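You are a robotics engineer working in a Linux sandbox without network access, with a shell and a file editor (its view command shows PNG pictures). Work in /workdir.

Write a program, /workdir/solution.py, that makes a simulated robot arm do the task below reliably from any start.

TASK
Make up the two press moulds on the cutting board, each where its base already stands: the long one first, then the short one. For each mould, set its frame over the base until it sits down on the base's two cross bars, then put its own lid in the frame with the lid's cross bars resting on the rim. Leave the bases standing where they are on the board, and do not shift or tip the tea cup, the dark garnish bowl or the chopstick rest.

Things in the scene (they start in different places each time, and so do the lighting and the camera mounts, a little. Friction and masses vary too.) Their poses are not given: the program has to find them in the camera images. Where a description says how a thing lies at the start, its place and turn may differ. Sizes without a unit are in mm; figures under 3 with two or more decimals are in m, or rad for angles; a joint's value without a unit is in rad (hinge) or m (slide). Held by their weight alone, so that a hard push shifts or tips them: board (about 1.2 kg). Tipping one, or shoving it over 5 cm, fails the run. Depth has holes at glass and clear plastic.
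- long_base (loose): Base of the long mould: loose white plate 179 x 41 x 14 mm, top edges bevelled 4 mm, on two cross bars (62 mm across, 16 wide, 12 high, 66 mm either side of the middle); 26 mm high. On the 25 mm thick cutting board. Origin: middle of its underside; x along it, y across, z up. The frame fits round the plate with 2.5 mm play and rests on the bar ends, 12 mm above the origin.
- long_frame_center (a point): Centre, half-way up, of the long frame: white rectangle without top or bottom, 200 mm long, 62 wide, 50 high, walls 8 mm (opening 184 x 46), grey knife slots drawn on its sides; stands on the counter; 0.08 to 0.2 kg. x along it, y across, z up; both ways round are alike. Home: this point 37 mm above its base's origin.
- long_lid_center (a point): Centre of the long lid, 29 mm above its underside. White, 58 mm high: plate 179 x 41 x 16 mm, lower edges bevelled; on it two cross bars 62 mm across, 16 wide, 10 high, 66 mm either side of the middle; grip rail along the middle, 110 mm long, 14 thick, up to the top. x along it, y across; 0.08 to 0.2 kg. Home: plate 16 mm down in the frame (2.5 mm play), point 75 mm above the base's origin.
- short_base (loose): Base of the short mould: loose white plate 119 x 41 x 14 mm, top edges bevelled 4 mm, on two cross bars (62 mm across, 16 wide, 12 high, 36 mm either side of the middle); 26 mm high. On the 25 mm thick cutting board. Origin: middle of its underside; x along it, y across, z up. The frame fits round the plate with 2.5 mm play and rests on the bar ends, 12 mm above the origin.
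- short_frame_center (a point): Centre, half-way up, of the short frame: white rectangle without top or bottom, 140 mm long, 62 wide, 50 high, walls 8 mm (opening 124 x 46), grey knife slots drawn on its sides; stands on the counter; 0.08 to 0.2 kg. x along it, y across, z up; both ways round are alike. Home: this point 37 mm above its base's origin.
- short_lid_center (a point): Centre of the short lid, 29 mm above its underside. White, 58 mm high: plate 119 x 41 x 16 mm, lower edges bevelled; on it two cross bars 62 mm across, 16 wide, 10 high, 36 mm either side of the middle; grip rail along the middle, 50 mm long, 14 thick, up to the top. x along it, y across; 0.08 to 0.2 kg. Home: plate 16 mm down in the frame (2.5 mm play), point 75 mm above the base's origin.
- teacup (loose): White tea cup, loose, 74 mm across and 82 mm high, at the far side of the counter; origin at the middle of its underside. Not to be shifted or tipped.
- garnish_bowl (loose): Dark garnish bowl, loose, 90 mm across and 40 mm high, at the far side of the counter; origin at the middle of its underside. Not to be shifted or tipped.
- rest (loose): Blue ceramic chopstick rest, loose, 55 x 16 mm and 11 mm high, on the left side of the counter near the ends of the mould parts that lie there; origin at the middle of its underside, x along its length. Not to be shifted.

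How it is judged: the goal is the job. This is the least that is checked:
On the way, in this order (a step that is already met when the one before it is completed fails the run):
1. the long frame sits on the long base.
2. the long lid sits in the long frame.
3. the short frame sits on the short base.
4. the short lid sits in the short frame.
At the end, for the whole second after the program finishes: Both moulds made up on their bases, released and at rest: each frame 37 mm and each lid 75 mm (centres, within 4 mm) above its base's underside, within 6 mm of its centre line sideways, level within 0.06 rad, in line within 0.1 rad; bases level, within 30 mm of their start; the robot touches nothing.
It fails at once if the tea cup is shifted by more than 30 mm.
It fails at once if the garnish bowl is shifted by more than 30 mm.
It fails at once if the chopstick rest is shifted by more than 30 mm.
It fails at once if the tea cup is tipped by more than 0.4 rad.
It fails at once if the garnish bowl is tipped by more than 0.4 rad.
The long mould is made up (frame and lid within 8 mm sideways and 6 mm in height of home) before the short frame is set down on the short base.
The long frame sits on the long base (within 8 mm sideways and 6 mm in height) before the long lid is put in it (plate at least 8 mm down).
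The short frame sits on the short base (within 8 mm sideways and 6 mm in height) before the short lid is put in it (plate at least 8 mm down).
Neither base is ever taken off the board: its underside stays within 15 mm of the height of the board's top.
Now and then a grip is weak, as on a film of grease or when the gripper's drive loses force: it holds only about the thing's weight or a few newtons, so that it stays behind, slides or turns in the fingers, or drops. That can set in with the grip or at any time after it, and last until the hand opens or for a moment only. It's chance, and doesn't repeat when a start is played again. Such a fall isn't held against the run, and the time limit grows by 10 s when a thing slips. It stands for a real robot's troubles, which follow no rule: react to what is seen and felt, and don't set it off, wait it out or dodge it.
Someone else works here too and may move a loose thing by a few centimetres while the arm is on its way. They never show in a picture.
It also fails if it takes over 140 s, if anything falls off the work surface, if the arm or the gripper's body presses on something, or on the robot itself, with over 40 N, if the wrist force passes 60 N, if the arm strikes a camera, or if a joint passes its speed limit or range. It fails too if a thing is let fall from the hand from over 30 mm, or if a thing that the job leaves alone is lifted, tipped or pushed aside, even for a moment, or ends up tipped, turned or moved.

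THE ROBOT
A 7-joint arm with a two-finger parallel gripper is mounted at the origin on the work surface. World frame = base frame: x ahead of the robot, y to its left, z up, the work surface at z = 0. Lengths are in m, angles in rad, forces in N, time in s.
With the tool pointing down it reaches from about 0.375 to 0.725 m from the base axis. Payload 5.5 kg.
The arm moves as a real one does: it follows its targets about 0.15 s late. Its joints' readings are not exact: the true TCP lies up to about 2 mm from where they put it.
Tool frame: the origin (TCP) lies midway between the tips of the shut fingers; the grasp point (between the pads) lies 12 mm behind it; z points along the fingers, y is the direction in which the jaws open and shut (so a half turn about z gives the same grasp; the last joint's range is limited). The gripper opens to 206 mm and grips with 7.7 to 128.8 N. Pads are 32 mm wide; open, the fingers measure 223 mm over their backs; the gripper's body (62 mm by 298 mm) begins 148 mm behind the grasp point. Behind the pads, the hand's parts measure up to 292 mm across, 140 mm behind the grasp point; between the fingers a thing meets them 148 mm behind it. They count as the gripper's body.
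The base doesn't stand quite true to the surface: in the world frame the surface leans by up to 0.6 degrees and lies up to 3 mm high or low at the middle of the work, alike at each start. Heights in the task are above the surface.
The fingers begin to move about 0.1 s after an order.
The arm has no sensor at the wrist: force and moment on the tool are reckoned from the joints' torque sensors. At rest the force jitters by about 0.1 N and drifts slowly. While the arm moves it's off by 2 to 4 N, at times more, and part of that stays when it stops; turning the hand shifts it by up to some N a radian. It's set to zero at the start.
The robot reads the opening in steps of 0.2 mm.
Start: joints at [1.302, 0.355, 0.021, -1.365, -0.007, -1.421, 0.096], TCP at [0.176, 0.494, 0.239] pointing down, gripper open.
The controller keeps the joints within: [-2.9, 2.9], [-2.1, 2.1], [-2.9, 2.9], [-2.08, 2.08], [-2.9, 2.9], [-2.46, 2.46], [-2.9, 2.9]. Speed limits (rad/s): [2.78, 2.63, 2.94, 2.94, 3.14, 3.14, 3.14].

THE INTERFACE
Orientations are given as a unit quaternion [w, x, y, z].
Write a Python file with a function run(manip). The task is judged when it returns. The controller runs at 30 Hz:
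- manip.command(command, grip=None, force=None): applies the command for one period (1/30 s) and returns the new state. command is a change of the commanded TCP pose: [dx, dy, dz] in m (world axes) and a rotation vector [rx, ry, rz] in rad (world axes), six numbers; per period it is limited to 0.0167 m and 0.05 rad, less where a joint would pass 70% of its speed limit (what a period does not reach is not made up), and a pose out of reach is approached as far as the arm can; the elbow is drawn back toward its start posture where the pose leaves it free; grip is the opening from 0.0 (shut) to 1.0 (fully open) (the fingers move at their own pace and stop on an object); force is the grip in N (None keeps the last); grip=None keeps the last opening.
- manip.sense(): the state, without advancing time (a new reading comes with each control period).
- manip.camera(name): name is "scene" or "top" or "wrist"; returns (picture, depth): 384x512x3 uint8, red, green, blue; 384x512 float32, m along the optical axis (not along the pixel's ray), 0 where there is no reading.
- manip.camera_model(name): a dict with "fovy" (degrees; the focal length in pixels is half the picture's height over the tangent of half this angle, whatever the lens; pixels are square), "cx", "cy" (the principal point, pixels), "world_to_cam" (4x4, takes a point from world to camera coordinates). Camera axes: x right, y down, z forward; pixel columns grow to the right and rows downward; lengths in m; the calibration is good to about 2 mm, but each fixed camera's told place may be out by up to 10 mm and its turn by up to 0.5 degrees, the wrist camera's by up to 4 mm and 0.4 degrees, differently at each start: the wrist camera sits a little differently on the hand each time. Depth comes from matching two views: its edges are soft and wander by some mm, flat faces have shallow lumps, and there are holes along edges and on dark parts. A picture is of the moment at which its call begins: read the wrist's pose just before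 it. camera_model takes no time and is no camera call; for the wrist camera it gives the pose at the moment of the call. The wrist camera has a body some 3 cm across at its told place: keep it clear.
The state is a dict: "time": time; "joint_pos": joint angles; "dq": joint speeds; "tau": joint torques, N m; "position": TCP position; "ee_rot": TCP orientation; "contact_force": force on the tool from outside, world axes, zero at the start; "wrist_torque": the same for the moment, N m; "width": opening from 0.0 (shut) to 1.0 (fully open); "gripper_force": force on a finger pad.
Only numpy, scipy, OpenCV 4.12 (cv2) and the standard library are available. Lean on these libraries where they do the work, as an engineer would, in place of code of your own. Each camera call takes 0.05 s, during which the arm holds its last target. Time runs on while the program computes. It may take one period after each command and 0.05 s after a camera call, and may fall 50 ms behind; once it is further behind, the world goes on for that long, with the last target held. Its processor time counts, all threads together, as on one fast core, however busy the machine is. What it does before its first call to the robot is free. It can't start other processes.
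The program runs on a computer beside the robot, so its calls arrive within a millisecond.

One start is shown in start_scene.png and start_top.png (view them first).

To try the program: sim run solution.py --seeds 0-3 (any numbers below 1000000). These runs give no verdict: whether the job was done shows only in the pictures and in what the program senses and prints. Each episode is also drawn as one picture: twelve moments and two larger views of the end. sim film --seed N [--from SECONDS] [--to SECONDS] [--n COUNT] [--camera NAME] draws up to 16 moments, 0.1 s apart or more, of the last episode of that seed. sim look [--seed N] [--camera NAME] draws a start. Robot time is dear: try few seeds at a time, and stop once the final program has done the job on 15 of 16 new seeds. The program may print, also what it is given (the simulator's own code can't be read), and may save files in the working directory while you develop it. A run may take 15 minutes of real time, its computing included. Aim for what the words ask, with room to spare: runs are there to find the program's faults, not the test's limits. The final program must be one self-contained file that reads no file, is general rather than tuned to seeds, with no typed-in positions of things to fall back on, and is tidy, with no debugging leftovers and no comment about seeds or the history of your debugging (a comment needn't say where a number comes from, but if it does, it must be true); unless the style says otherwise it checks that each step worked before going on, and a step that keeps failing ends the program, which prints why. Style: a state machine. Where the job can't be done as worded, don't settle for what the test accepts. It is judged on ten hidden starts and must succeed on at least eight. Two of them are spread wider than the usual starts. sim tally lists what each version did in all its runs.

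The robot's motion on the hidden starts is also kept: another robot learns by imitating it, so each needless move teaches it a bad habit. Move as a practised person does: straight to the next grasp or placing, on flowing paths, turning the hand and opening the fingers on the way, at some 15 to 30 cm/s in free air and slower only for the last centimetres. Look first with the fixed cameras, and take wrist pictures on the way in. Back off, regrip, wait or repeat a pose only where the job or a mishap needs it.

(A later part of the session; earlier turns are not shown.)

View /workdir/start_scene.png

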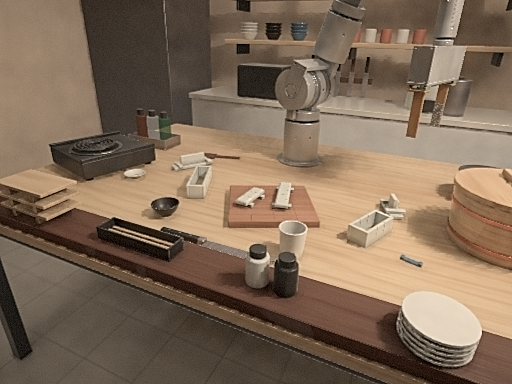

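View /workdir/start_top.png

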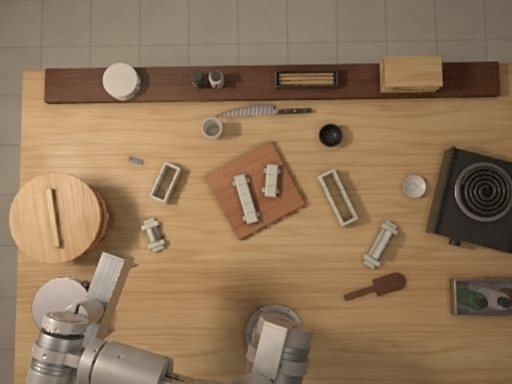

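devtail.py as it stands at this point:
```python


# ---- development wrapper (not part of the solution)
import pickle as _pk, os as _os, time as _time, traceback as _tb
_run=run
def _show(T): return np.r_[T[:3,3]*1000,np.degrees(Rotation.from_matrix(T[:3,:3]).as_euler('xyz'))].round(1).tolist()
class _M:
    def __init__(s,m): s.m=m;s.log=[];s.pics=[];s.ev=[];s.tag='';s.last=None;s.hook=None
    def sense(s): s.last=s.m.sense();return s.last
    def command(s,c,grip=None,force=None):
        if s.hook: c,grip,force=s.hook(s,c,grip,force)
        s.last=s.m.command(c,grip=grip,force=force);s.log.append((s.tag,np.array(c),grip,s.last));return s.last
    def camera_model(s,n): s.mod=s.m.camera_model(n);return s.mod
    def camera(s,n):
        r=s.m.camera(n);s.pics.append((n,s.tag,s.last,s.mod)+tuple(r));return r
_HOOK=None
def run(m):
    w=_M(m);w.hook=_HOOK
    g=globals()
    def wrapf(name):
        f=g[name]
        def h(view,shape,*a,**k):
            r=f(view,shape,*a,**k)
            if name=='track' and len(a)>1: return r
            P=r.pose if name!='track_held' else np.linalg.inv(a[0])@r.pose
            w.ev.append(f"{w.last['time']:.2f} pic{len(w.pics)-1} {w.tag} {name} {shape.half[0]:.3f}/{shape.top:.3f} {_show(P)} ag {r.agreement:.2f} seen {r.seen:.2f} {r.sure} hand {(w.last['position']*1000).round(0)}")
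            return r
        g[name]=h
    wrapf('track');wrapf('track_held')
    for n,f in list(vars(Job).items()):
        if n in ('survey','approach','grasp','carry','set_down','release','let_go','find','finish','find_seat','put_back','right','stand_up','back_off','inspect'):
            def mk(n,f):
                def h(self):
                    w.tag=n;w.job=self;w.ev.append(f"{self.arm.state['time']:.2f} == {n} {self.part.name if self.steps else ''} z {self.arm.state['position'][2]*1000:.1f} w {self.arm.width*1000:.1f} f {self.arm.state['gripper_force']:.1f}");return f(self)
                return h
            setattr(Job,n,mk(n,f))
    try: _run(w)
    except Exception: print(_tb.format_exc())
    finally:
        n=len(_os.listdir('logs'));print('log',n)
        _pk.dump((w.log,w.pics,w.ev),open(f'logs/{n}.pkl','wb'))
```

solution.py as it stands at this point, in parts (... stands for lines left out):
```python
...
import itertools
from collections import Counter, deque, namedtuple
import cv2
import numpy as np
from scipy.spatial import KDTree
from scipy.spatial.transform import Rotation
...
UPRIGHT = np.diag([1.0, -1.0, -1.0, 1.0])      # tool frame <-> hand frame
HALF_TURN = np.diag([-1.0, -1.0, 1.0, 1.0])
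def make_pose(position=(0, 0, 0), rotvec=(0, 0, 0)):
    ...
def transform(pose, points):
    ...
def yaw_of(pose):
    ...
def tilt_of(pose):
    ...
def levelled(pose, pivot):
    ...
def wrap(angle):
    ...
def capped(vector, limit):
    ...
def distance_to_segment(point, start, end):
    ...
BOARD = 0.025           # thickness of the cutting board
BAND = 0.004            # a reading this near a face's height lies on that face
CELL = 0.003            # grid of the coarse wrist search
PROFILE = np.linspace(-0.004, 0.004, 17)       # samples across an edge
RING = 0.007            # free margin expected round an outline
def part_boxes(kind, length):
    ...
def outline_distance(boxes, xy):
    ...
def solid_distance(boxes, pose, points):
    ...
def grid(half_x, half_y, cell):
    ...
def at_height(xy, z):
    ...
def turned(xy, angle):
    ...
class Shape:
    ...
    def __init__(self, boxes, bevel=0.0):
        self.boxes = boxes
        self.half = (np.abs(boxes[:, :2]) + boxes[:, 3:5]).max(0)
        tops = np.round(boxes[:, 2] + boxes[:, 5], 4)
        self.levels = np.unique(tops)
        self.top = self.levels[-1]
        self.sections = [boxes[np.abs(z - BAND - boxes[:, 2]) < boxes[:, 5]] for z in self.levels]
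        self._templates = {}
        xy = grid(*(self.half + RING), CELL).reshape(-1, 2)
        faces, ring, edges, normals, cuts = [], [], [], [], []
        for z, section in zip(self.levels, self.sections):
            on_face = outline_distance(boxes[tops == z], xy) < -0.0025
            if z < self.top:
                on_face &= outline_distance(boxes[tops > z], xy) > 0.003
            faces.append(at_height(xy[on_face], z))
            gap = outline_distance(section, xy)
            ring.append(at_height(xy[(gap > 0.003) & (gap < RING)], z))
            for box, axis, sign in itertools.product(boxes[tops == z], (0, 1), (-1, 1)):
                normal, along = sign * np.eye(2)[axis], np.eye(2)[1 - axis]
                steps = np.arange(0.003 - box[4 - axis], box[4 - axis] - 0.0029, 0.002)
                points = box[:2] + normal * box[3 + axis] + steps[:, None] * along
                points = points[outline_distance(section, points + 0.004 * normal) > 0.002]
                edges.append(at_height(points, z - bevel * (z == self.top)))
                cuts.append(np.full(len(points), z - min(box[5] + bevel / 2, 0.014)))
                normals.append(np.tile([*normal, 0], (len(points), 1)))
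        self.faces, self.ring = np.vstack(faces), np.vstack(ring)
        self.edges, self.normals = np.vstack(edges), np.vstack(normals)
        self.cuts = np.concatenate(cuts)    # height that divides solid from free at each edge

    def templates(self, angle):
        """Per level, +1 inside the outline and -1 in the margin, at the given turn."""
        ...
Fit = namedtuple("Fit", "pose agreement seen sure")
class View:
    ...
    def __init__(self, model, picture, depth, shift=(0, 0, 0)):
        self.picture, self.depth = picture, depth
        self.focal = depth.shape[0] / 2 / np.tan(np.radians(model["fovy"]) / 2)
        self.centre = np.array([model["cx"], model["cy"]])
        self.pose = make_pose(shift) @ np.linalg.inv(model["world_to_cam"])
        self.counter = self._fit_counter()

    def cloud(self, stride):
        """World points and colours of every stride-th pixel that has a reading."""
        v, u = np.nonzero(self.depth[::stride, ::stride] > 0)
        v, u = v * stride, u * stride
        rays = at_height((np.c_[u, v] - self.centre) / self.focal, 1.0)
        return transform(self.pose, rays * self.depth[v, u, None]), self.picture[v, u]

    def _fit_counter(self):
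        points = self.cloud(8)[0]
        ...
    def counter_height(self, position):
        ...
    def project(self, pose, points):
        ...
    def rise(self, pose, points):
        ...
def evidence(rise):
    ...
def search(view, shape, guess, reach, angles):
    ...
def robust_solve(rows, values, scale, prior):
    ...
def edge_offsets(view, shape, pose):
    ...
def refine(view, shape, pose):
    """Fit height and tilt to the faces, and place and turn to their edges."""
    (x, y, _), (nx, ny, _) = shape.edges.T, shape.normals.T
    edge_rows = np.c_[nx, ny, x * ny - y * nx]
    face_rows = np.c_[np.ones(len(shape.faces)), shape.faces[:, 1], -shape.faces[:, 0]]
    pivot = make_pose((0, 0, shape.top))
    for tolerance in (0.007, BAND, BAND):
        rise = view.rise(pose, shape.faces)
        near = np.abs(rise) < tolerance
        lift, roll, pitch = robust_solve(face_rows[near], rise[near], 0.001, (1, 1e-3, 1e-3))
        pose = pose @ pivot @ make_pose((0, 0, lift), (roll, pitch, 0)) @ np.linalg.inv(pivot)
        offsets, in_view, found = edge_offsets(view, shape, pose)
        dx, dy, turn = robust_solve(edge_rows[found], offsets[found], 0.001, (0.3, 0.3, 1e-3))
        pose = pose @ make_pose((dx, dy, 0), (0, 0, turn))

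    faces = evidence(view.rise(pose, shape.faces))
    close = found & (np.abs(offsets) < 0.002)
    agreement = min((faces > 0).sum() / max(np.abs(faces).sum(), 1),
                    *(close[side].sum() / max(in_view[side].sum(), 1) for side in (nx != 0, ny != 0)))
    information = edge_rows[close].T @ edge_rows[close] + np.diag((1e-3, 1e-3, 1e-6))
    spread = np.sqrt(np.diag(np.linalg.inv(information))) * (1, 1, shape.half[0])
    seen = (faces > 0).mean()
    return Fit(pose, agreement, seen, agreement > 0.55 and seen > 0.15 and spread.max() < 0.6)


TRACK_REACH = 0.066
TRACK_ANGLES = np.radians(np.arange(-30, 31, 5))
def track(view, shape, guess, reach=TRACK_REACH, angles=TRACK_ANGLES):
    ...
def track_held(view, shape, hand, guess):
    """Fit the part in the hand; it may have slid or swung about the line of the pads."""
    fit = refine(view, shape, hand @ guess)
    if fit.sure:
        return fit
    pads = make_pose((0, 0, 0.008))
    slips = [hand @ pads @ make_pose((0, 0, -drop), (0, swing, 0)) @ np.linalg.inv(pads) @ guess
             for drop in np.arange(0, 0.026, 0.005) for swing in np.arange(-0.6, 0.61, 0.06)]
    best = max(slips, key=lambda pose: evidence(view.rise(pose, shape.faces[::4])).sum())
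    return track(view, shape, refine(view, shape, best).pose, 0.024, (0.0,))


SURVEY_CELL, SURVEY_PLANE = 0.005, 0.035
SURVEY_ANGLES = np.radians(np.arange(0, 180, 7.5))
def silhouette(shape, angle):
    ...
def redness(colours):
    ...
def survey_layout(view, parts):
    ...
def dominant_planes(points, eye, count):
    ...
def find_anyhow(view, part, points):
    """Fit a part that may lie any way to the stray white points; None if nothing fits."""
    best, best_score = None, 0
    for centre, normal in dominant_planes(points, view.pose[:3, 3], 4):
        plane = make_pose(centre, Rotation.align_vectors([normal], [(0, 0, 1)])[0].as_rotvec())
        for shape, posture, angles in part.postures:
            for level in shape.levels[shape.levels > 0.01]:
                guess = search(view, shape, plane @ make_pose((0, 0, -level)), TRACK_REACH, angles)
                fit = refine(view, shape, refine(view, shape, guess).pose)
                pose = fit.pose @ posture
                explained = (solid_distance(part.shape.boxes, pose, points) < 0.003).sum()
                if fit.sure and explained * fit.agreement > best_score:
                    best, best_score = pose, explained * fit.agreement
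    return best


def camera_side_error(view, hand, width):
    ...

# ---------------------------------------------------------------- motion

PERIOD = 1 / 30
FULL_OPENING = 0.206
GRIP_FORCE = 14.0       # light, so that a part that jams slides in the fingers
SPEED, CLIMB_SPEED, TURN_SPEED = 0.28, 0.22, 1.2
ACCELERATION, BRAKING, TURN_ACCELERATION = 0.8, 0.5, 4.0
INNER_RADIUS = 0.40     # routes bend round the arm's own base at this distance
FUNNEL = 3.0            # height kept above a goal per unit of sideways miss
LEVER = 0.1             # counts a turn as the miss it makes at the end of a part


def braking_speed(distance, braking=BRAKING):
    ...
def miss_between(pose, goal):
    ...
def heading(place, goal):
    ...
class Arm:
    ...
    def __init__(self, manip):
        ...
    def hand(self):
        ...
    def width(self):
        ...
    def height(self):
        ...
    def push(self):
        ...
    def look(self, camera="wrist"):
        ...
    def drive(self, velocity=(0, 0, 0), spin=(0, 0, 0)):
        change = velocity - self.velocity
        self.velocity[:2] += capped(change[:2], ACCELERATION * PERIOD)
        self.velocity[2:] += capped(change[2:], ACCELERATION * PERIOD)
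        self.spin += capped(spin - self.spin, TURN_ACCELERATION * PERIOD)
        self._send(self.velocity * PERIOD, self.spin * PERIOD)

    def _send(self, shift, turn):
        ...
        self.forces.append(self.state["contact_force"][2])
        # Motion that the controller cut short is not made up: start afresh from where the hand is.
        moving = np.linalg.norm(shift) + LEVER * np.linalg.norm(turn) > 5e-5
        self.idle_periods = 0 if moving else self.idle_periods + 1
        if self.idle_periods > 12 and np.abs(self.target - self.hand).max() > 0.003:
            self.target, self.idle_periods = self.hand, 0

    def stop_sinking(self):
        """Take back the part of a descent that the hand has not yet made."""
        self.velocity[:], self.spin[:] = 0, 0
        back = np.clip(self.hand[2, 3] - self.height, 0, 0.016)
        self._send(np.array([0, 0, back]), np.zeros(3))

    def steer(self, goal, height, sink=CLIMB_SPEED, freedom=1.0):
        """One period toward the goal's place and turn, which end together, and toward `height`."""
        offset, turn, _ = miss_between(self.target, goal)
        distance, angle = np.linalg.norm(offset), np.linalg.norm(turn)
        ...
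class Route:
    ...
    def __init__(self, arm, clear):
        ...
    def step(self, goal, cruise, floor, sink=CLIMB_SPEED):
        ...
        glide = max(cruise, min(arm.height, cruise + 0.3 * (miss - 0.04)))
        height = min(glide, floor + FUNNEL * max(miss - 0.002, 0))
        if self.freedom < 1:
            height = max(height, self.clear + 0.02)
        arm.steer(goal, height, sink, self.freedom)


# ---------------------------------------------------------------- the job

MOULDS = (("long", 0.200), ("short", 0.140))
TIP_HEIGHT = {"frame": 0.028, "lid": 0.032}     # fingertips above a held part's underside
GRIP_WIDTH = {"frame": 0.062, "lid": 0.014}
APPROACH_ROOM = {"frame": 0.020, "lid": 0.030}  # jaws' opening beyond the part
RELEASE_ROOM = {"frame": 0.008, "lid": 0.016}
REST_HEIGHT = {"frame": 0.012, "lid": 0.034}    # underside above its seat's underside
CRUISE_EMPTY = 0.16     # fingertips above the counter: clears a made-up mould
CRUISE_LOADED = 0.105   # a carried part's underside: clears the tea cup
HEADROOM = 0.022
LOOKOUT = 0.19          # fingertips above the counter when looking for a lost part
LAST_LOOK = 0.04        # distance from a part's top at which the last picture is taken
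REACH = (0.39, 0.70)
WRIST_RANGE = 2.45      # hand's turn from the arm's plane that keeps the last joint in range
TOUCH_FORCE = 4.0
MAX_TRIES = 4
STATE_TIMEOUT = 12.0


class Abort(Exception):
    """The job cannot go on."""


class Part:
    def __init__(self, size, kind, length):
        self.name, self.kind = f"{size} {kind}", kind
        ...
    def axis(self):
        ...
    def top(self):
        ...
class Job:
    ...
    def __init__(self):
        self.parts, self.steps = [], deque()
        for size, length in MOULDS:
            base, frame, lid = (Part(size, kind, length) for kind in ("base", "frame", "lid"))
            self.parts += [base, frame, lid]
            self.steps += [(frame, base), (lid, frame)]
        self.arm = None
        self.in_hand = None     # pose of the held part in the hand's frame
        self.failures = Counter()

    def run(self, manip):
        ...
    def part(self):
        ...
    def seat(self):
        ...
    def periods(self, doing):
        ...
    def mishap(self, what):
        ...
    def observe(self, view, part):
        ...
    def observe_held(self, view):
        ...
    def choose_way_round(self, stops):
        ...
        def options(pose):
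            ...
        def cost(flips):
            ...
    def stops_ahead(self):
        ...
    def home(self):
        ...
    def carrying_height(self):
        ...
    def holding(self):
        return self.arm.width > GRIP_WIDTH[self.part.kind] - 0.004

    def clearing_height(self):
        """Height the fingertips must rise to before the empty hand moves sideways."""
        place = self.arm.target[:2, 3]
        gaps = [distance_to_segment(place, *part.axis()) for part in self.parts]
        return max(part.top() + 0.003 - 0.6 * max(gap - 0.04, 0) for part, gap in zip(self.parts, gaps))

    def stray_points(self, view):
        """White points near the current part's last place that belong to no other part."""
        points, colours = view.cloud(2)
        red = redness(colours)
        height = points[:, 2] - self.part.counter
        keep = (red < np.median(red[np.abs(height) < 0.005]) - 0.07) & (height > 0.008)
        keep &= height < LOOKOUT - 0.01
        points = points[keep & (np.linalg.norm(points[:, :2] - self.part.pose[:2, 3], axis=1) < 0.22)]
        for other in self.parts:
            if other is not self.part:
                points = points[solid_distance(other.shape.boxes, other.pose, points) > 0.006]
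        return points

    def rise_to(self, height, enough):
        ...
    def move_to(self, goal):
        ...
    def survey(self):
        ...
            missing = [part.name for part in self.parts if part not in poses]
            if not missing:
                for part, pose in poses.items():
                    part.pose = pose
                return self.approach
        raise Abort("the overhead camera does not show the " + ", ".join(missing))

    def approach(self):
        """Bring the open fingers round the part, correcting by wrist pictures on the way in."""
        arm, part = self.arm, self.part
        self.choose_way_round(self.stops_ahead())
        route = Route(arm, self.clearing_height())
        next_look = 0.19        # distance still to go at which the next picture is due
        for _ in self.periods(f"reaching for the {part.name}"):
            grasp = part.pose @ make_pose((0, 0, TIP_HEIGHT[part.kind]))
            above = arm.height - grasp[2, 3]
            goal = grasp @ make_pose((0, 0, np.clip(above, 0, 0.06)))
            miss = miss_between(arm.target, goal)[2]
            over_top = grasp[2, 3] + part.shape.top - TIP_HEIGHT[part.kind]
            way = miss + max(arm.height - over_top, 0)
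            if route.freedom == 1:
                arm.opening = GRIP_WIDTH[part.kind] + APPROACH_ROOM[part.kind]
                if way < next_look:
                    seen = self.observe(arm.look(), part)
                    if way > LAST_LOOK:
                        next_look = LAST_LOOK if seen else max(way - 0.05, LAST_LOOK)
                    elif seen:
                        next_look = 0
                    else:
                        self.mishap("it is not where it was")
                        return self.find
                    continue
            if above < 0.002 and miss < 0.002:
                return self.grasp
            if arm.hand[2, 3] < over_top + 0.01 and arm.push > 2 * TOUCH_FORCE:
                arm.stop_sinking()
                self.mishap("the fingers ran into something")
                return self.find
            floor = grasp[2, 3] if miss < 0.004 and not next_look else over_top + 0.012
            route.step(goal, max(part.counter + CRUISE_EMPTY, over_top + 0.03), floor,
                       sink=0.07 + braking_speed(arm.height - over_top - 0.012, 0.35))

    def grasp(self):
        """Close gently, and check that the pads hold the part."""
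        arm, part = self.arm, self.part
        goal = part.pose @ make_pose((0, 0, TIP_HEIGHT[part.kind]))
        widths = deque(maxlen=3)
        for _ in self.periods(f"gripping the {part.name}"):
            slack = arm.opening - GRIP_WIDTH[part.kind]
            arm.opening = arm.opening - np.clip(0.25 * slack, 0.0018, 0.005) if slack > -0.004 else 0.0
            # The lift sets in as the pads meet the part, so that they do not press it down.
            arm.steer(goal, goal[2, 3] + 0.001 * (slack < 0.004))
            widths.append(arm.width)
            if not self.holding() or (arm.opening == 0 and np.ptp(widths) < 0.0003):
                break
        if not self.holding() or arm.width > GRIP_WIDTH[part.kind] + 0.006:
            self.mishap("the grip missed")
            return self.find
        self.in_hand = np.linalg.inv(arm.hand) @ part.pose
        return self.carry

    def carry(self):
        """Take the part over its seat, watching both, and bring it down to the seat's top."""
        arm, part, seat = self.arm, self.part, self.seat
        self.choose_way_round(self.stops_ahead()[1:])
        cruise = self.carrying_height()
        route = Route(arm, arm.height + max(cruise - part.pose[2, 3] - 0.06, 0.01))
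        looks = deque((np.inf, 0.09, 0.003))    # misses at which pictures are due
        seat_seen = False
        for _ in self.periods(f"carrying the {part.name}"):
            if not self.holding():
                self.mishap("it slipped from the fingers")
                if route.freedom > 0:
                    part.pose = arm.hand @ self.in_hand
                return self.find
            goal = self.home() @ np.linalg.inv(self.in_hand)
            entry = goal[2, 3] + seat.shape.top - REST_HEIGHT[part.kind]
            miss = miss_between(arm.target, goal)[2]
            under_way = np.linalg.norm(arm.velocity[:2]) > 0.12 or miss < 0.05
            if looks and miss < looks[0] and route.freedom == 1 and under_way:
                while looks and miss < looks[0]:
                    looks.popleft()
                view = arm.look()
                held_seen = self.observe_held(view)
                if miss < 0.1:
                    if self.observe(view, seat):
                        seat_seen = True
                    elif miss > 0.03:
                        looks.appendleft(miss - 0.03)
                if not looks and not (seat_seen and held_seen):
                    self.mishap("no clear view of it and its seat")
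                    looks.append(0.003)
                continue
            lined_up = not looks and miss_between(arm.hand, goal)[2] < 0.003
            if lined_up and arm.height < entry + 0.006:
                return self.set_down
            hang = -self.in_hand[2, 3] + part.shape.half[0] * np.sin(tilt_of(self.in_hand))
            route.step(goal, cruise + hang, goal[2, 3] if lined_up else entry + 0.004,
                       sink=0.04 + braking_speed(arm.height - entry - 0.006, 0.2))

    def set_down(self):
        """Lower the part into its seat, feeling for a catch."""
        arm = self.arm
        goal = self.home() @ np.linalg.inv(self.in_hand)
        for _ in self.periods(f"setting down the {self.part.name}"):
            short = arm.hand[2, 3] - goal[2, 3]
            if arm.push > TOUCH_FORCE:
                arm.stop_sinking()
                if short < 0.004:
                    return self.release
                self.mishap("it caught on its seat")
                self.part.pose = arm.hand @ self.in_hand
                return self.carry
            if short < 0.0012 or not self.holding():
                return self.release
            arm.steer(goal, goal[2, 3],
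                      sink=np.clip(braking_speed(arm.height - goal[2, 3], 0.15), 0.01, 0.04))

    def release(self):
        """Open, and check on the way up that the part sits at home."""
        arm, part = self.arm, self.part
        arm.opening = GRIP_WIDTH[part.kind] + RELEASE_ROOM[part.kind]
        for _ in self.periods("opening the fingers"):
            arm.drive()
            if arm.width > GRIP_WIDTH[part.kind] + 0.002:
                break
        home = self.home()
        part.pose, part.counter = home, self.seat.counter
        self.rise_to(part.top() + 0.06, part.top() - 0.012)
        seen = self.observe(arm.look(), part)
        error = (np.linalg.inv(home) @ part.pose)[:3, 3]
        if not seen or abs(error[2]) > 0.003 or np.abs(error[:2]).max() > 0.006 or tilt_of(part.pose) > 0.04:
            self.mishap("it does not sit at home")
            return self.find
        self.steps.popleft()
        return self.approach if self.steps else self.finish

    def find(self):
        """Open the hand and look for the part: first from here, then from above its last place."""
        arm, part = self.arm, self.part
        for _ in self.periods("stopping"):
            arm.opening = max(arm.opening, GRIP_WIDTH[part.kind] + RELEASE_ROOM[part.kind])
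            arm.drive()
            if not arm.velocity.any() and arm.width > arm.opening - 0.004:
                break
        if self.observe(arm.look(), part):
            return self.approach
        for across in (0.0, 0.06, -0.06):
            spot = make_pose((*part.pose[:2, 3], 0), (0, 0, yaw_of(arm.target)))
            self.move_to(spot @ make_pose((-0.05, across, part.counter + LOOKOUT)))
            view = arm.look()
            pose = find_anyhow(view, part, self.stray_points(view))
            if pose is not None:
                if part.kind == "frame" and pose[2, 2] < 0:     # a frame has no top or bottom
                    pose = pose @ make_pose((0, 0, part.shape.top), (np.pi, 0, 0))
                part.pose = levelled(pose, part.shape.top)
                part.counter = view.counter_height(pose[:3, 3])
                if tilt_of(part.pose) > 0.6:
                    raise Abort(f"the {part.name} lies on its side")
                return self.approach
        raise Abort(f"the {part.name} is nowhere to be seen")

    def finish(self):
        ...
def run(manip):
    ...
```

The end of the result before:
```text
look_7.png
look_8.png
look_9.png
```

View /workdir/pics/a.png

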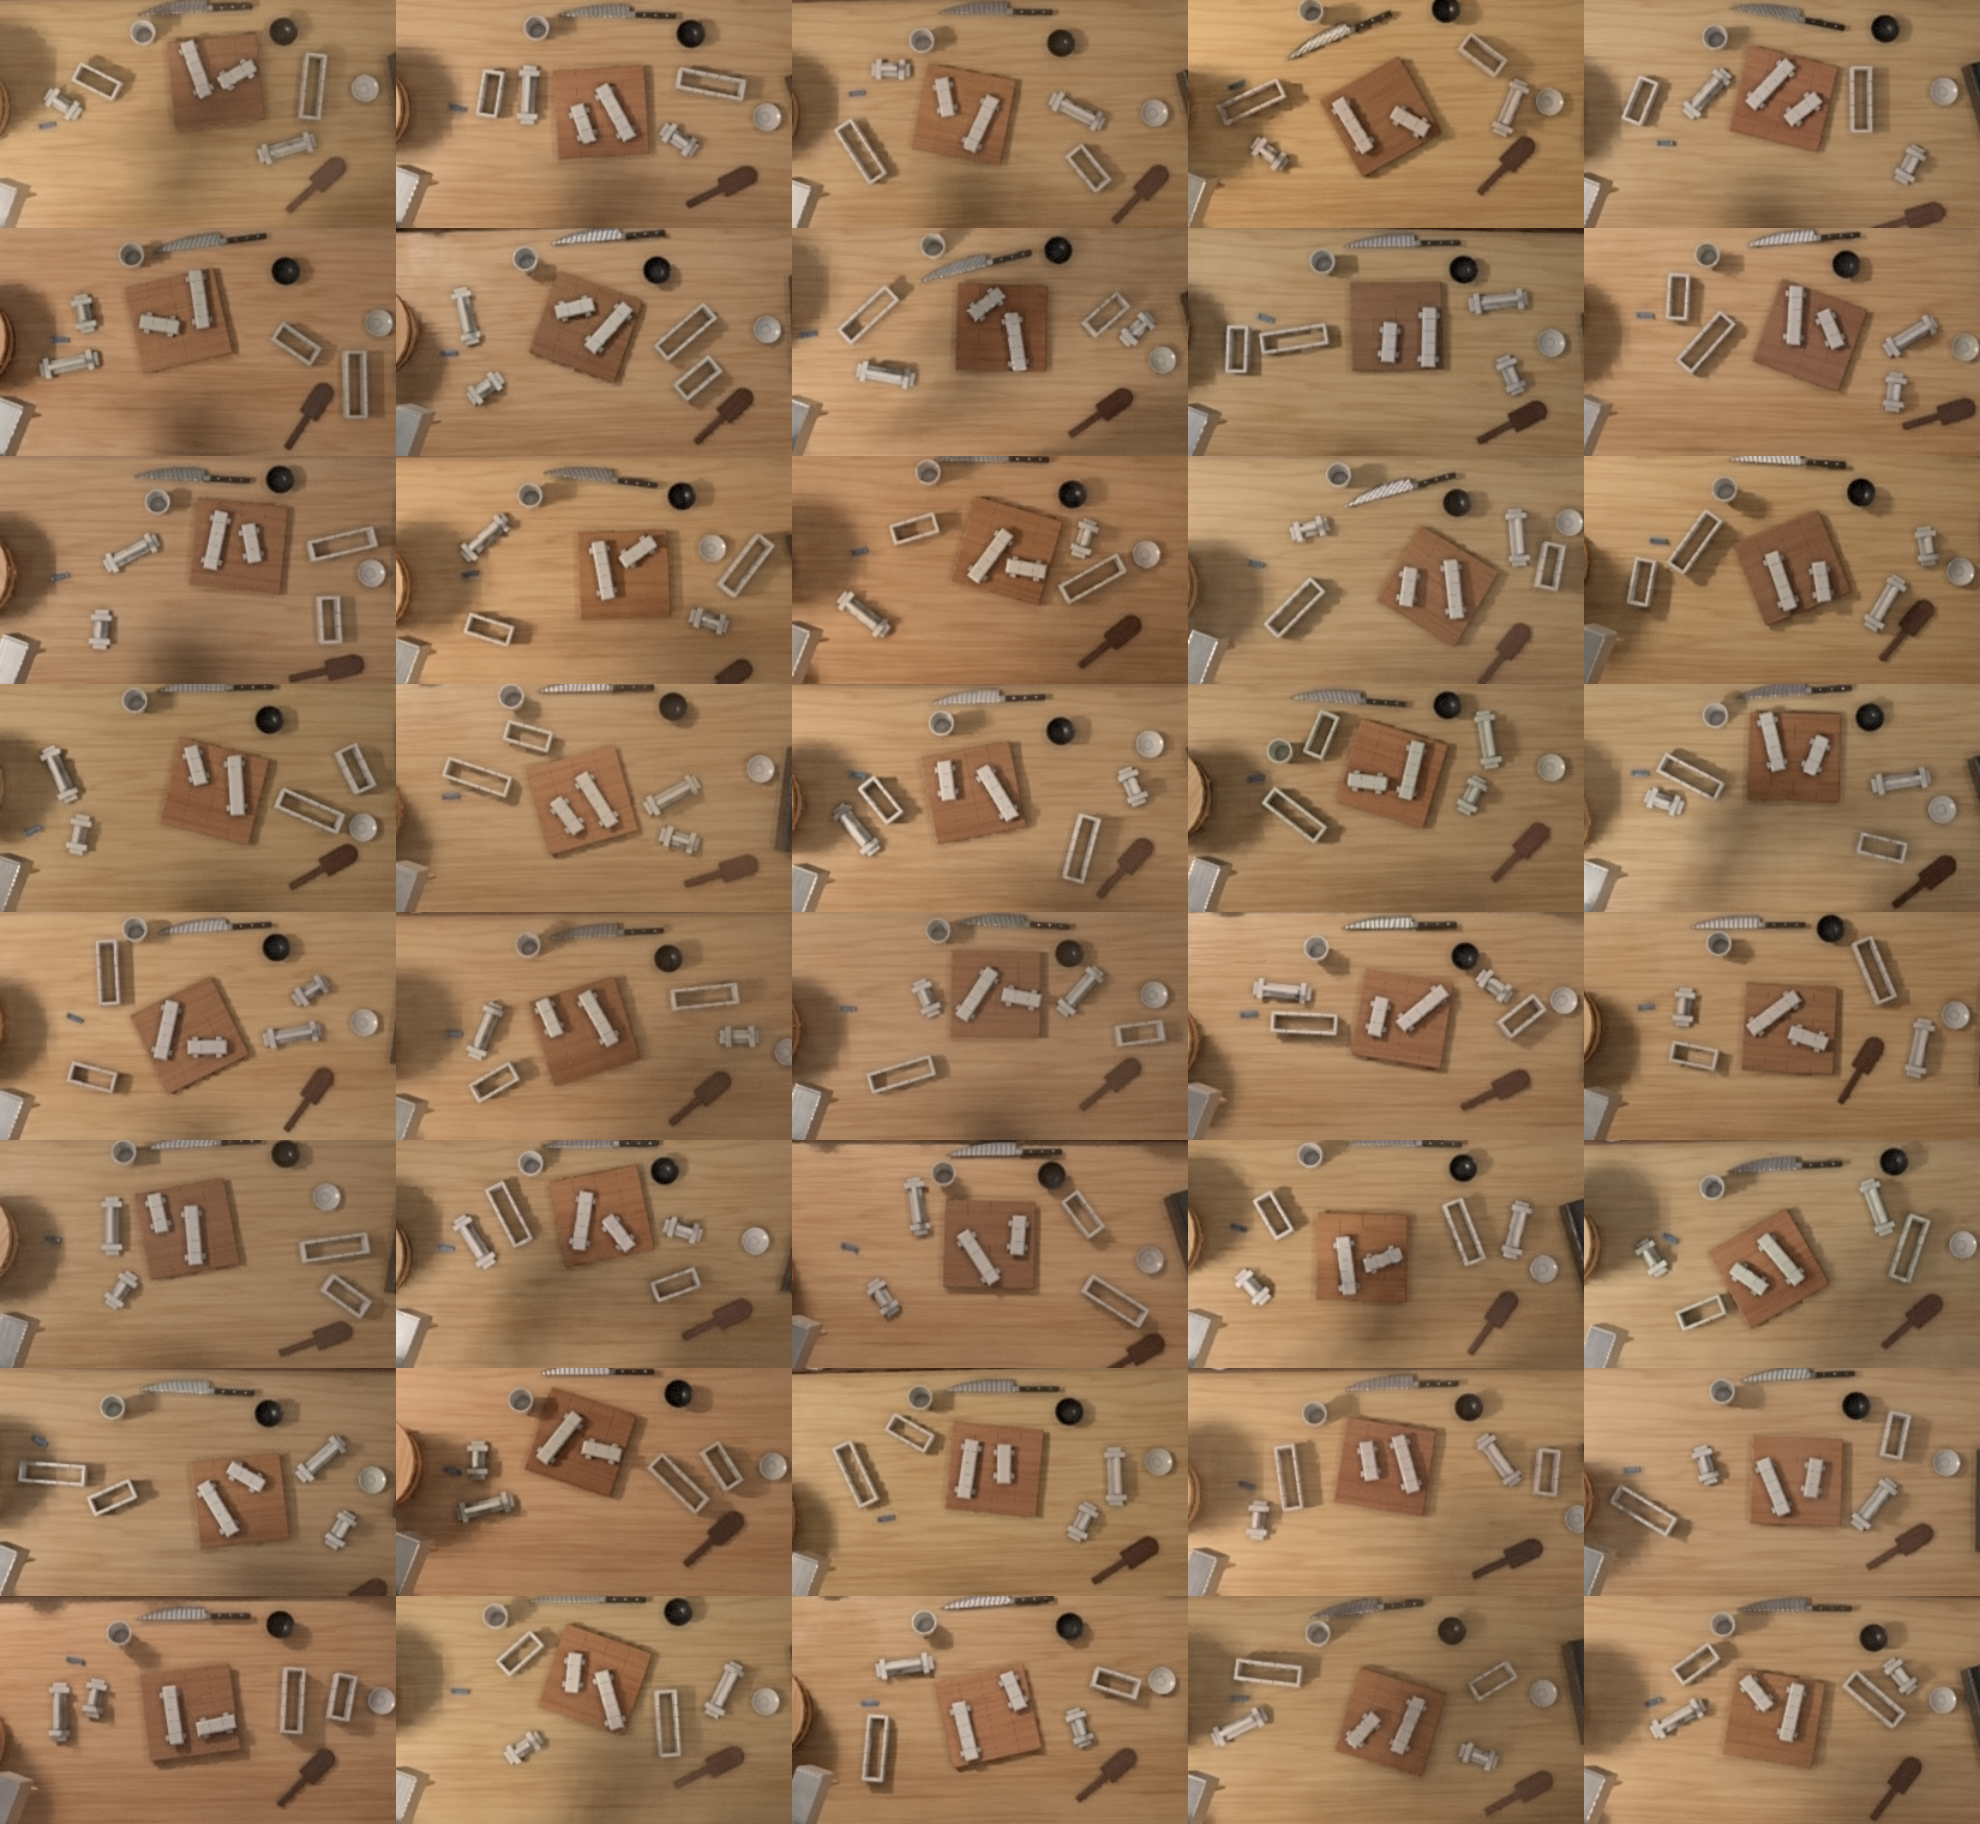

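```bash
cd /workdir; python3 - <<'E'
s=open('p1.py').read()
def rep(a,b):
    global s
    assert s.count(a)==1,(s.count(a),a)
    s=s.replace(a,b)
rep('''    agreement = min((faces > 0).sum() / max(np.abs(faces).sum(), 1),
                    *(close[side].sum() / max(in_view[side].sum(), 1) for side in (nx != 0, ny != 0)))
''','''    sides = [in_view & shape.telling & (normal != 0) for normal in (nx, ny)]
    agreement = min((faces > 0).sum() / max(np.abs(faces).sum(), 1),
                    *(close[side].sum() / max(side.sum(), 1) for side in sides))
''')
rep('''at each edge
''','''at each edge
        # Edges that must show: those of a lid's plate vanish when it sits flush in its frame.
        self.telling = self.edges[:, 2] > 0.02
''')
rep('''    def cloud(self, stride):
        """World points and colours of every stride-th pixel that has a reading."""
        v, u = np.nonzero(self.depth[::stride, ::stride] > 0)
''','''    def cloud(self, stride, step=np.inf):
        """World points and colours of every stride-th pixel, except at jumps over `step`."""
        jumps = cv2.morphologyEx(self.depth, cv2.MORPH_GRADIENT, np.ones((3, 3)))
        v, u = np.nonzero(((self.depth > 0) & (jumps < step))[::stride, ::stride])
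''')
rep('''                if fit.sure and explained * fit.agreement > best_score:
                    best, best_score = pose, explained * fit.agreement
''','''                if fit.sure and fit.agreement > 0.8 and fit.seen > 0.7:
                    return pose
                if fit.sure and explained * fit.agreement > best_score:
                    best, best_score = pose, explained * fit.agreement
''')
rep('''    slips = [hand @ pads @ make_pose((0, 0, -drop), (0, swing, 0)) @ np.linalg.inv(pads) @ guess
             for drop in np.arange(0, 0.026, 0.005) for swing in np.arange(-0.6, 0.61, 0.06)]
''','''    square = make_pose(guess[:3, 3] * (1, 1, 0) + (0, 0, -np.abs(guess[2, 3])))
    slips = [hand @ pads @ make_pose((0, 0, -drop), (0, swing, 0)) @ np.linalg.inv(pads) @ start
             for start in (guess, square)
             for drop in np.arange(-0.01, 0.026, 0.005) for swing in np.arange(-0.6, 0.61, 0.075)]
''')
s=s.replace("square = make_pose(guess[:3, 3] * (1, 1, 0) + (0, 0, -np.abs(guess[2, 3])))","square = make_pose(guess[:3, 3])")
open('p1.py','w').write(s)

s=open('p2.py').read()
a=s.index("# ---------------------------------------------------------------- the job")
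head=s[:a]
s=head
rep("        self.velocity[2:] += capped(change[2:], ACCELERATION * PERIOD)","        self.velocity[2:] += capped(change[2:], CLIMB_ACCELERATION * PERIOD)")
rep("ACCELERATION, BRAKING, TURN_ACCELERATION = 0.8, 0.5, 4.0","ACCELERATION, CLIMB_ACCELERATION, TURN_ACCELERATION = 0.8, 0.6, 4.0\nBRAKING = 0.5")
rep('''    def stop_sinking(self):
        """Take back the part of a descent that the hand has not yet made."""
        self.velocity[:], self.spin[:] = 0, 0
        back = np.clip(self.hand[2, 3] - self.height, 0, 0.016)
''','''    def halt(self):
        """Stop a vertical move, taking back the part of it that the hand has not yet made."""
        self.velocity[:], self.spin[:] = 0, 0
        back = np.clip(self.hand[2, 3] - self.height, -0.016, 0.016)
''')
s+='''# ---------------------------------------------------------------- grips

Grip = namedtuple("Grip", "pose width room")    # hand in the part's frame; jaws' room to spare


def hand_boxes(opening):
    """The two fingers and the gripper's body, in the hand's frame."""
    fingers = [(0, s * (opening / 2 + 0.0055), 0.08, 0.016, 0.0055, 0.08) for s in (-1, 1)]
    return np.array([*fingers, (0, 0, 0.21, 0.031, 0.149, 0.05)])


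def grip_options(part):
    """Ways to take the part, best first. The hand follows most of a dropped part's tilt."""
    if part.kind == "frame":
        holds = [(x, 0, 0.028, 0.062, room) for room in (0.016, 0.009) for x in (0, 0.02, -0.02)]
        holds += [(x, y, 0.028, 0.008, 0.016) for x in (0, 0.025, -0.025) for y in (0.027, -0.027)]
    else:
        spare = part.shape.half[0] - 0.056
        holds = [(x, 0, 0.032, 0.014, room) for room in (0.022, 0.01) for x in (0, spare, -spare)]
    _, pitch, roll = Rotation.from_matrix(part.pose[:3, :3]).as_euler("ZYX")
    for limit in (0.6, 0.4, 0.2):
        followed = np.clip(roll, -limit, limit)
        lean = Rotation.from_euler("XYX", (-roll, -pitch / 2, followed)).as_rotvec()
        for x, y, z, width, room in holds:
            pose = make_pose((x, y, z + 0.008), lean) @ make_pose((0, 0, -0.008))
            yield Grip(pose, width, room + 0.05 * abs(roll - followed))


def choose_grip(part, obstacles):
    """The first grip that leaves the hand clear of the obstacle points, else the least crowded."""
    crowded = []
    for grip in grip_options(part):
        gaps = solid_distance(hand_boxes(grip.width + grip.room), part.pose @ grip.pose, obstacles)
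        crowded.append(((gaps < 0.002).sum(), grip))
        if crowded[-1][0] < 3:
            break
    return min(crowded, key=lambda entry: entry[0])[1]


# ---------------------------------------------------------------- the job

MOULDS = (("long", 0.200), ("short", 0.140))
REST_HEIGHT = {"frame": 0.012, "lid": 0.034}    # underside above its seat's underside
RELEASE_ROOM = 0.008
CRUISE_EMPTY = 0.16     # fingertips above the counter: clears a made-up mould
CRUISE_LOADED = 0.105   # a carried part's underside: clears the tea cup
HEADROOM = 0.022
LOOKOUT = 0.19          # fingertips above the counter when looking for a lost part
LAST_LOOK = 0.04        # distance from a part's top at which the last picture is taken
REACH = (0.39, 0.70)
WRIST_RANGE = 2.45      # hand's turn from the arm's plane that keeps the last joint in range
TOUCH_FORCE = 4.0
MAX_TRIES = 4
STATE_TIMEOUT = 12.0


'''
o=open('p2.py').read()
s+=o[o.index("class Abort"):]
rep("        self.in_hand = None ","        self.grip = None\n        self.in_hand = None ")
rep("return self.arm.width > GRIP_WIDTH[self.part.kind] - 0.004","return self.arm.width > self.grip.width - 0.004")
rep('''    def stray_points(''','''    def obstacles(self, view):
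        """Points round the current part that belong neither to it nor to the hand."""
        arm, part = self.arm, self.part
        points = view.cloud(2, step=0.005)[0]
        keep = (points[:, 2] > part.counter + 0.015) & (points[:, 2] < part.counter + 0.25)
        points = points[keep & (np.linalg.norm(points[:, :2] - part.pose[:2, 3], axis=1) < 0.25)]
        x, y, z = transform(np.linalg.inv(arm.hand), points).T
        fingers = (np.abs(x) < 0.035) & (np.abs(y) < arm.width / 2 + 0.04) & (z > -0.008)
        points = points[~fingers & (z < 0.12)]
        return points[solid_distance(part.shape.boxes, part.pose, points) > 0.004]

    def stray_points(''')
a=s.index("    def approach(self)");b=s.index("    def carry(self)")
s=s[:a]+'''    def approach(self):
        """Bring the open fingers round the part, correcting by wrist pictures on the way in."""
        arm, part = self.arm, self.part
        self.choose_way_round(self.stops_ahead())
        self.grip = next(grip_options(part))
        route = Route(arm, self.clearing_height())
        next_look = 0.19        # distance still to go at which the next picture is due
        lined_up = False
        for _ in self.periods(f"reaching for the {part.name}"):
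            grasp = part.pose @ self.grip.pose
            above = arm.height - grasp[2, 3]
            goal = grasp @ make_pose((0, 0, np.clip(above, 0, 0.05)))
            miss = miss_between(arm.target, goal)[2]
            top = grasp[2, 3] + part.shape.top - self.grip.pose[2, 3]
            way = miss + max(arm.height - top, 0)
            if route.freedom == 1:
                arm.opening = self.grip.width + self.grip.room
                if way < next_look:
                    view = arm.look()
                    seen = self.observe(view, part)
                    if seen:
                        self.grip = choose_grip(part, self.obstacles(view))
                    if way > LAST_LOOK:
                        next_look = LAST_LOOK if seen else max(way - 0.05, LAST_LOOK)
                    elif seen:
                        next_look = 0
                    else:
                        self.mishap("it is not where it was")
                        return self.find
                    continue
            if above < 0.002 and miss < 0.002:
                return self.grasp
            if arm.hand[2, 3] < top + 0.01 and arm.push > 2 * TOUCH_FORCE:
                arm.halt()
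                self.mishap("the fingers ran into something")
                return self.find
            lined_up = lined_up or (not next_look and miss < 0.004)
            route.step(goal, max(part.counter + CRUISE_EMPTY, top + 0.03),
                       grasp[2, 3] if lined_up else top + 0.012,
                       sink=0.07 + braking_speed(arm.height - top - 0.012, 0.35))

    def grasp(self):
        """Close gently, and check that the pads hold the part."""
        arm, part, grip = self.arm, self.part, self.grip
        goal = part.pose @ grip.pose
        height, widths = goal[2, 3], deque(maxlen=3)
        for _ in self.periods(f"gripping the {part.name}"):
            slack = arm.opening - grip.width
            arm.opening = arm.opening - np.clip(slack / 4, 0.0018, 0.005) if slack > -0.004 else 0.0
            if slack < 0.008:   # the lift sets in early, so that the pads do not press the part down
                height = min(height + 0.0003, goal[2, 3] + 0.003)
            arm.steer(goal, height)
            widths.append(arm.width)
            if not self.holding() or (arm.opening == 0 and np.ptp(widths) < 0.0003):
                break
        if not self.holding() or arm.width > grip.width + grip.room - 0.003:
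            self.mishap("the grip missed")
            return self.find
        self.in_hand = np.linalg.inv(arm.hand) @ part.pose
        return self.carry

    def regrip(self):
        """Let the barely lifted part stand again, and open the fingers for a fresh grip."""
        arm, part, grip = self.arm, self.part, self.grip
        goal = part.pose @ grip.pose
        arm.halt()
        for _ in self.periods(f"regripping the {part.name}"):
            if arm.hand[2, 3] < goal[2, 3] + 0.006:
                arm.opening = grip.width + grip.room
            if arm.width > grip.width + grip.room - 0.003:
                break
            arm.steer(goal, goal[2, 3], sink=0.05)
        if not self.observe(arm.look(), part):
            return self.find
        return self.grasp if miss_between(goal, part.pose @ grip.pose)[2] < 0.005 else self.approach

'''+s[b:]
rep("max(cruise - part.pose[2, 3] - 0.06, 0.01))","max(cruise - part.pose[2, 3] - 0.048, 0.01))")
rep('''                self.mishap("it slipped from the fingers")
                if route.freedom > 0:
                    part.pose = arm.hand @ self.in_hand
                return self.find
''','''                self.mishap("it slipped from the fingers")
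                if miss_between(held, part.pose)[2] > 0.01:
                    part.pose = make_pose((*held[:2, 3], part.counter), (0, 0, yaw_of(held)))
                return self.find
            if arm.state["gripper_force"] < 0.6 * GRIP_FORCE and held[2, 3] < part.pose[2, 3] + 0.008 \\
                    and route.freedom == 0:
                self.mishap("the grip feels weak")
                return self.regrip
''')
rep('''        for _ in self.periods(f"carrying the {part.name}"):
''','''        for _ in self.periods(f"carrying the {part.name}"):
            held = arm.hand @ self.in_hand
''')
s=s.replace("arm.stop_sinking()","arm.halt()")
rep("arm.opening = GRIP_WIDTH[part.kind] + RELEASE_ROOM[part.kind]\n","arm.opening = self.grip.width + RELEASE_ROOM\n")
rep("arm.width > GRIP_WIDTH[part.kind] + 0.002","arm.width > self.grip.width + 0.002")
rep("max(arm.opening, GRIP_WIDTH[part.kind] + RELEASE_ROOM[part.kind])","max(arm.opening, self.grip.width + RELEASE_ROOM)")
rep("> 0.6:\n                    raise","> 0.95:\n                    raise")
open('p2.py','w').write(s)
s=open('devtail.py').read()
s=s.replace("'inspect')","'inspect','regrip','put_down')")
s=s.replace("s.log.append((s.tag,np.array(c),grip,s.last));return s.last","""s.log.append((s.tag,np.array(c),grip,s.last))
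        weak=s.tag in('carry','set_down') and s.last['gripper_force']<9
        if weak!=s.weak: s.ev.append(f"{s.last['time']:.2f} WEAK {weak} {s.last['gripper_force']:.1f} w {s.last['width']*206:.1f} z {s.last['position'][2]:.3f}")
        s.weak=weak;return s.last""").replace("s.hook=None","s.hook=None;s.weak=False")
s=s.replace("    wrapf('track');","""    def wrapg(name,fmt):
        f=g[name]
        def h(*a):
            r=f(*a);t=fmt(r)
            if t: w.ev.append(f"{w.last['time']:.2f} pic{len(w.pics)-1} {name} {t}")
            return r
        g[name]=h
    wrapg('find_anyhow',lambda r:'None' if r is None else _show(r))
    wrapg('choose_grip',lambda r:None if r.room in(.016,.022) and abs(r.pose[:2,3]).max()<1e-4 else f'{_show(r.pose)} {r.width} {r.room}')
    wrapf('track');""")
open('devtail.py','w').write(s)
E
cat > hook.py <<'E'
_rng=np.random.default_rng(int(_time.time()*1e6)%2**32+_os.getpid());_done={};_open=[0]
def _HOOK(w,c,grip,force):
    if _open[0]>0: _open[0]-=1;return c,(w.job.grip.width+.006)/.206,force
    if w.tag=='carry':
        j=w.job;k=j.part.name
        if k not in _done: _done[k]=_rng.uniform(0.0,.25)
        if _done[k]>=0 and np.linalg.norm(j.arm.hand[:2,3]-j.seat.pose[:2,3])<_done[k]+.01 and j.arm.hand[2,3]>.09:
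            w.ev.append(f"{w.last['time']:.2f} DROP at {_done[k]:.3f}");_done[k]=-1;_open[0]=5
    return c,grip,force
E
cat > mk.sh <<'E'
cat p1.py p2.py > solution.py; cat solution.py devtail.py > dev.py; cat dev.py hook.py > drop.py
E
sh mk.sh; sim run dev.py --seeds 5-12
```

```text
seed 5: ran (32.72 s, 0.34 s of it while the program computed)
  peaks (forces smoothed over 0.04 s; joint_speed as a share of its limit): {'wrist_N': 19.85, 'joint_speed': 0.48}
  printed:
    12.1 s, long lid: the grip feels weak
    both moulds are made up
    log 6
seed 6: ran (32.3 s, 0.38 s of it while the program computed)
  peaks (forces smoothed over 0.04 s; joint_speed as a share of its limit): {'wrist_N': 25.2, 'joint_speed': 0.26}
  printed:
    25.5 s, short lid: it slipped from the fingers
    both moulds are made up
    log 8
seed 7: ran (35.07 s, 0.43 s of it while the program computed)
  peaks (forces smoothed over 0.04 s; joint_speed as a share of its limit): {'wrist_N': 14.14, 'joint_speed': 0.27}
  printed:
    both moulds are made up
    log 5
seed 8: ran (34.02 s, 0.32 s of it while the program computed)
  peaks (forces smoothed over 0.04 s; joint_speed as a share of its limit): {'wrist_N': 24.08, 'joint_speed': 0.38}; upsets: ['long_frame was moved 16 mm at 3.6 s']
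  printed:
    both moulds are made up
    log 7
seed 9: ran (33.33 s, 0.28 s of it while the program computed)
  peaks (forces smoothed over 0.04 s; joint_speed as a share of its limit): {'wrist_N': 24.53, 'joint_speed': 0.41}; upsets: ['long_frame was moved 22 mm at 3.5 s']
  printed:
    both moulds are made up
    log 10
seed 10: ran (32.31 s, 0.33 s of it while the program computed)
  peaks (forces smoothed over 0.04 s; joint_speed as a share of its limit): {'wrist_N': 20.47, 'joint_speed': 0.33}
  printed:
    both moulds are made up
    log 9
seed 11: ran (30.74 s, 0.31 s of it while the program computed)
  peaks (forces smoothed over 0.04 s; joint_speed as a share of its limit): {'wrist_N': 24.0, 'joint_speed': 0.23}
  printed:
    both moulds are made up
    log 12
seed 12: ran (31.16 s, 0.34 s of it while the program computed)
  peaks (forces smoothed over 0.04 s; joint_speed as a share of its limit): {'wrist_N': 26.74, 'joint_speed': 0.39}
  printed:
    both moulds are made up
    log 11
seed 5 drawn, picture: /workdir/pics/film_22_5.png
seed 6 drawn, picture: /workdir/pics/film_22_6.png
seed 7 drawn, picture: /workdir/pics/film_22_7.png
seed 8 drawn, picture: /workdir/pics/film_22_8.png
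seed 9 drawn, picture: /workdir/pics/film_22_9.png
seed 10 drawn, picture: /workdir/pics/film_22_10.png
seed 11 drawn, picture: /workdir/pics/film_22_11.png
seed 12 drawn, picture: /workdir/pics/film_22_12.png
8 run
```

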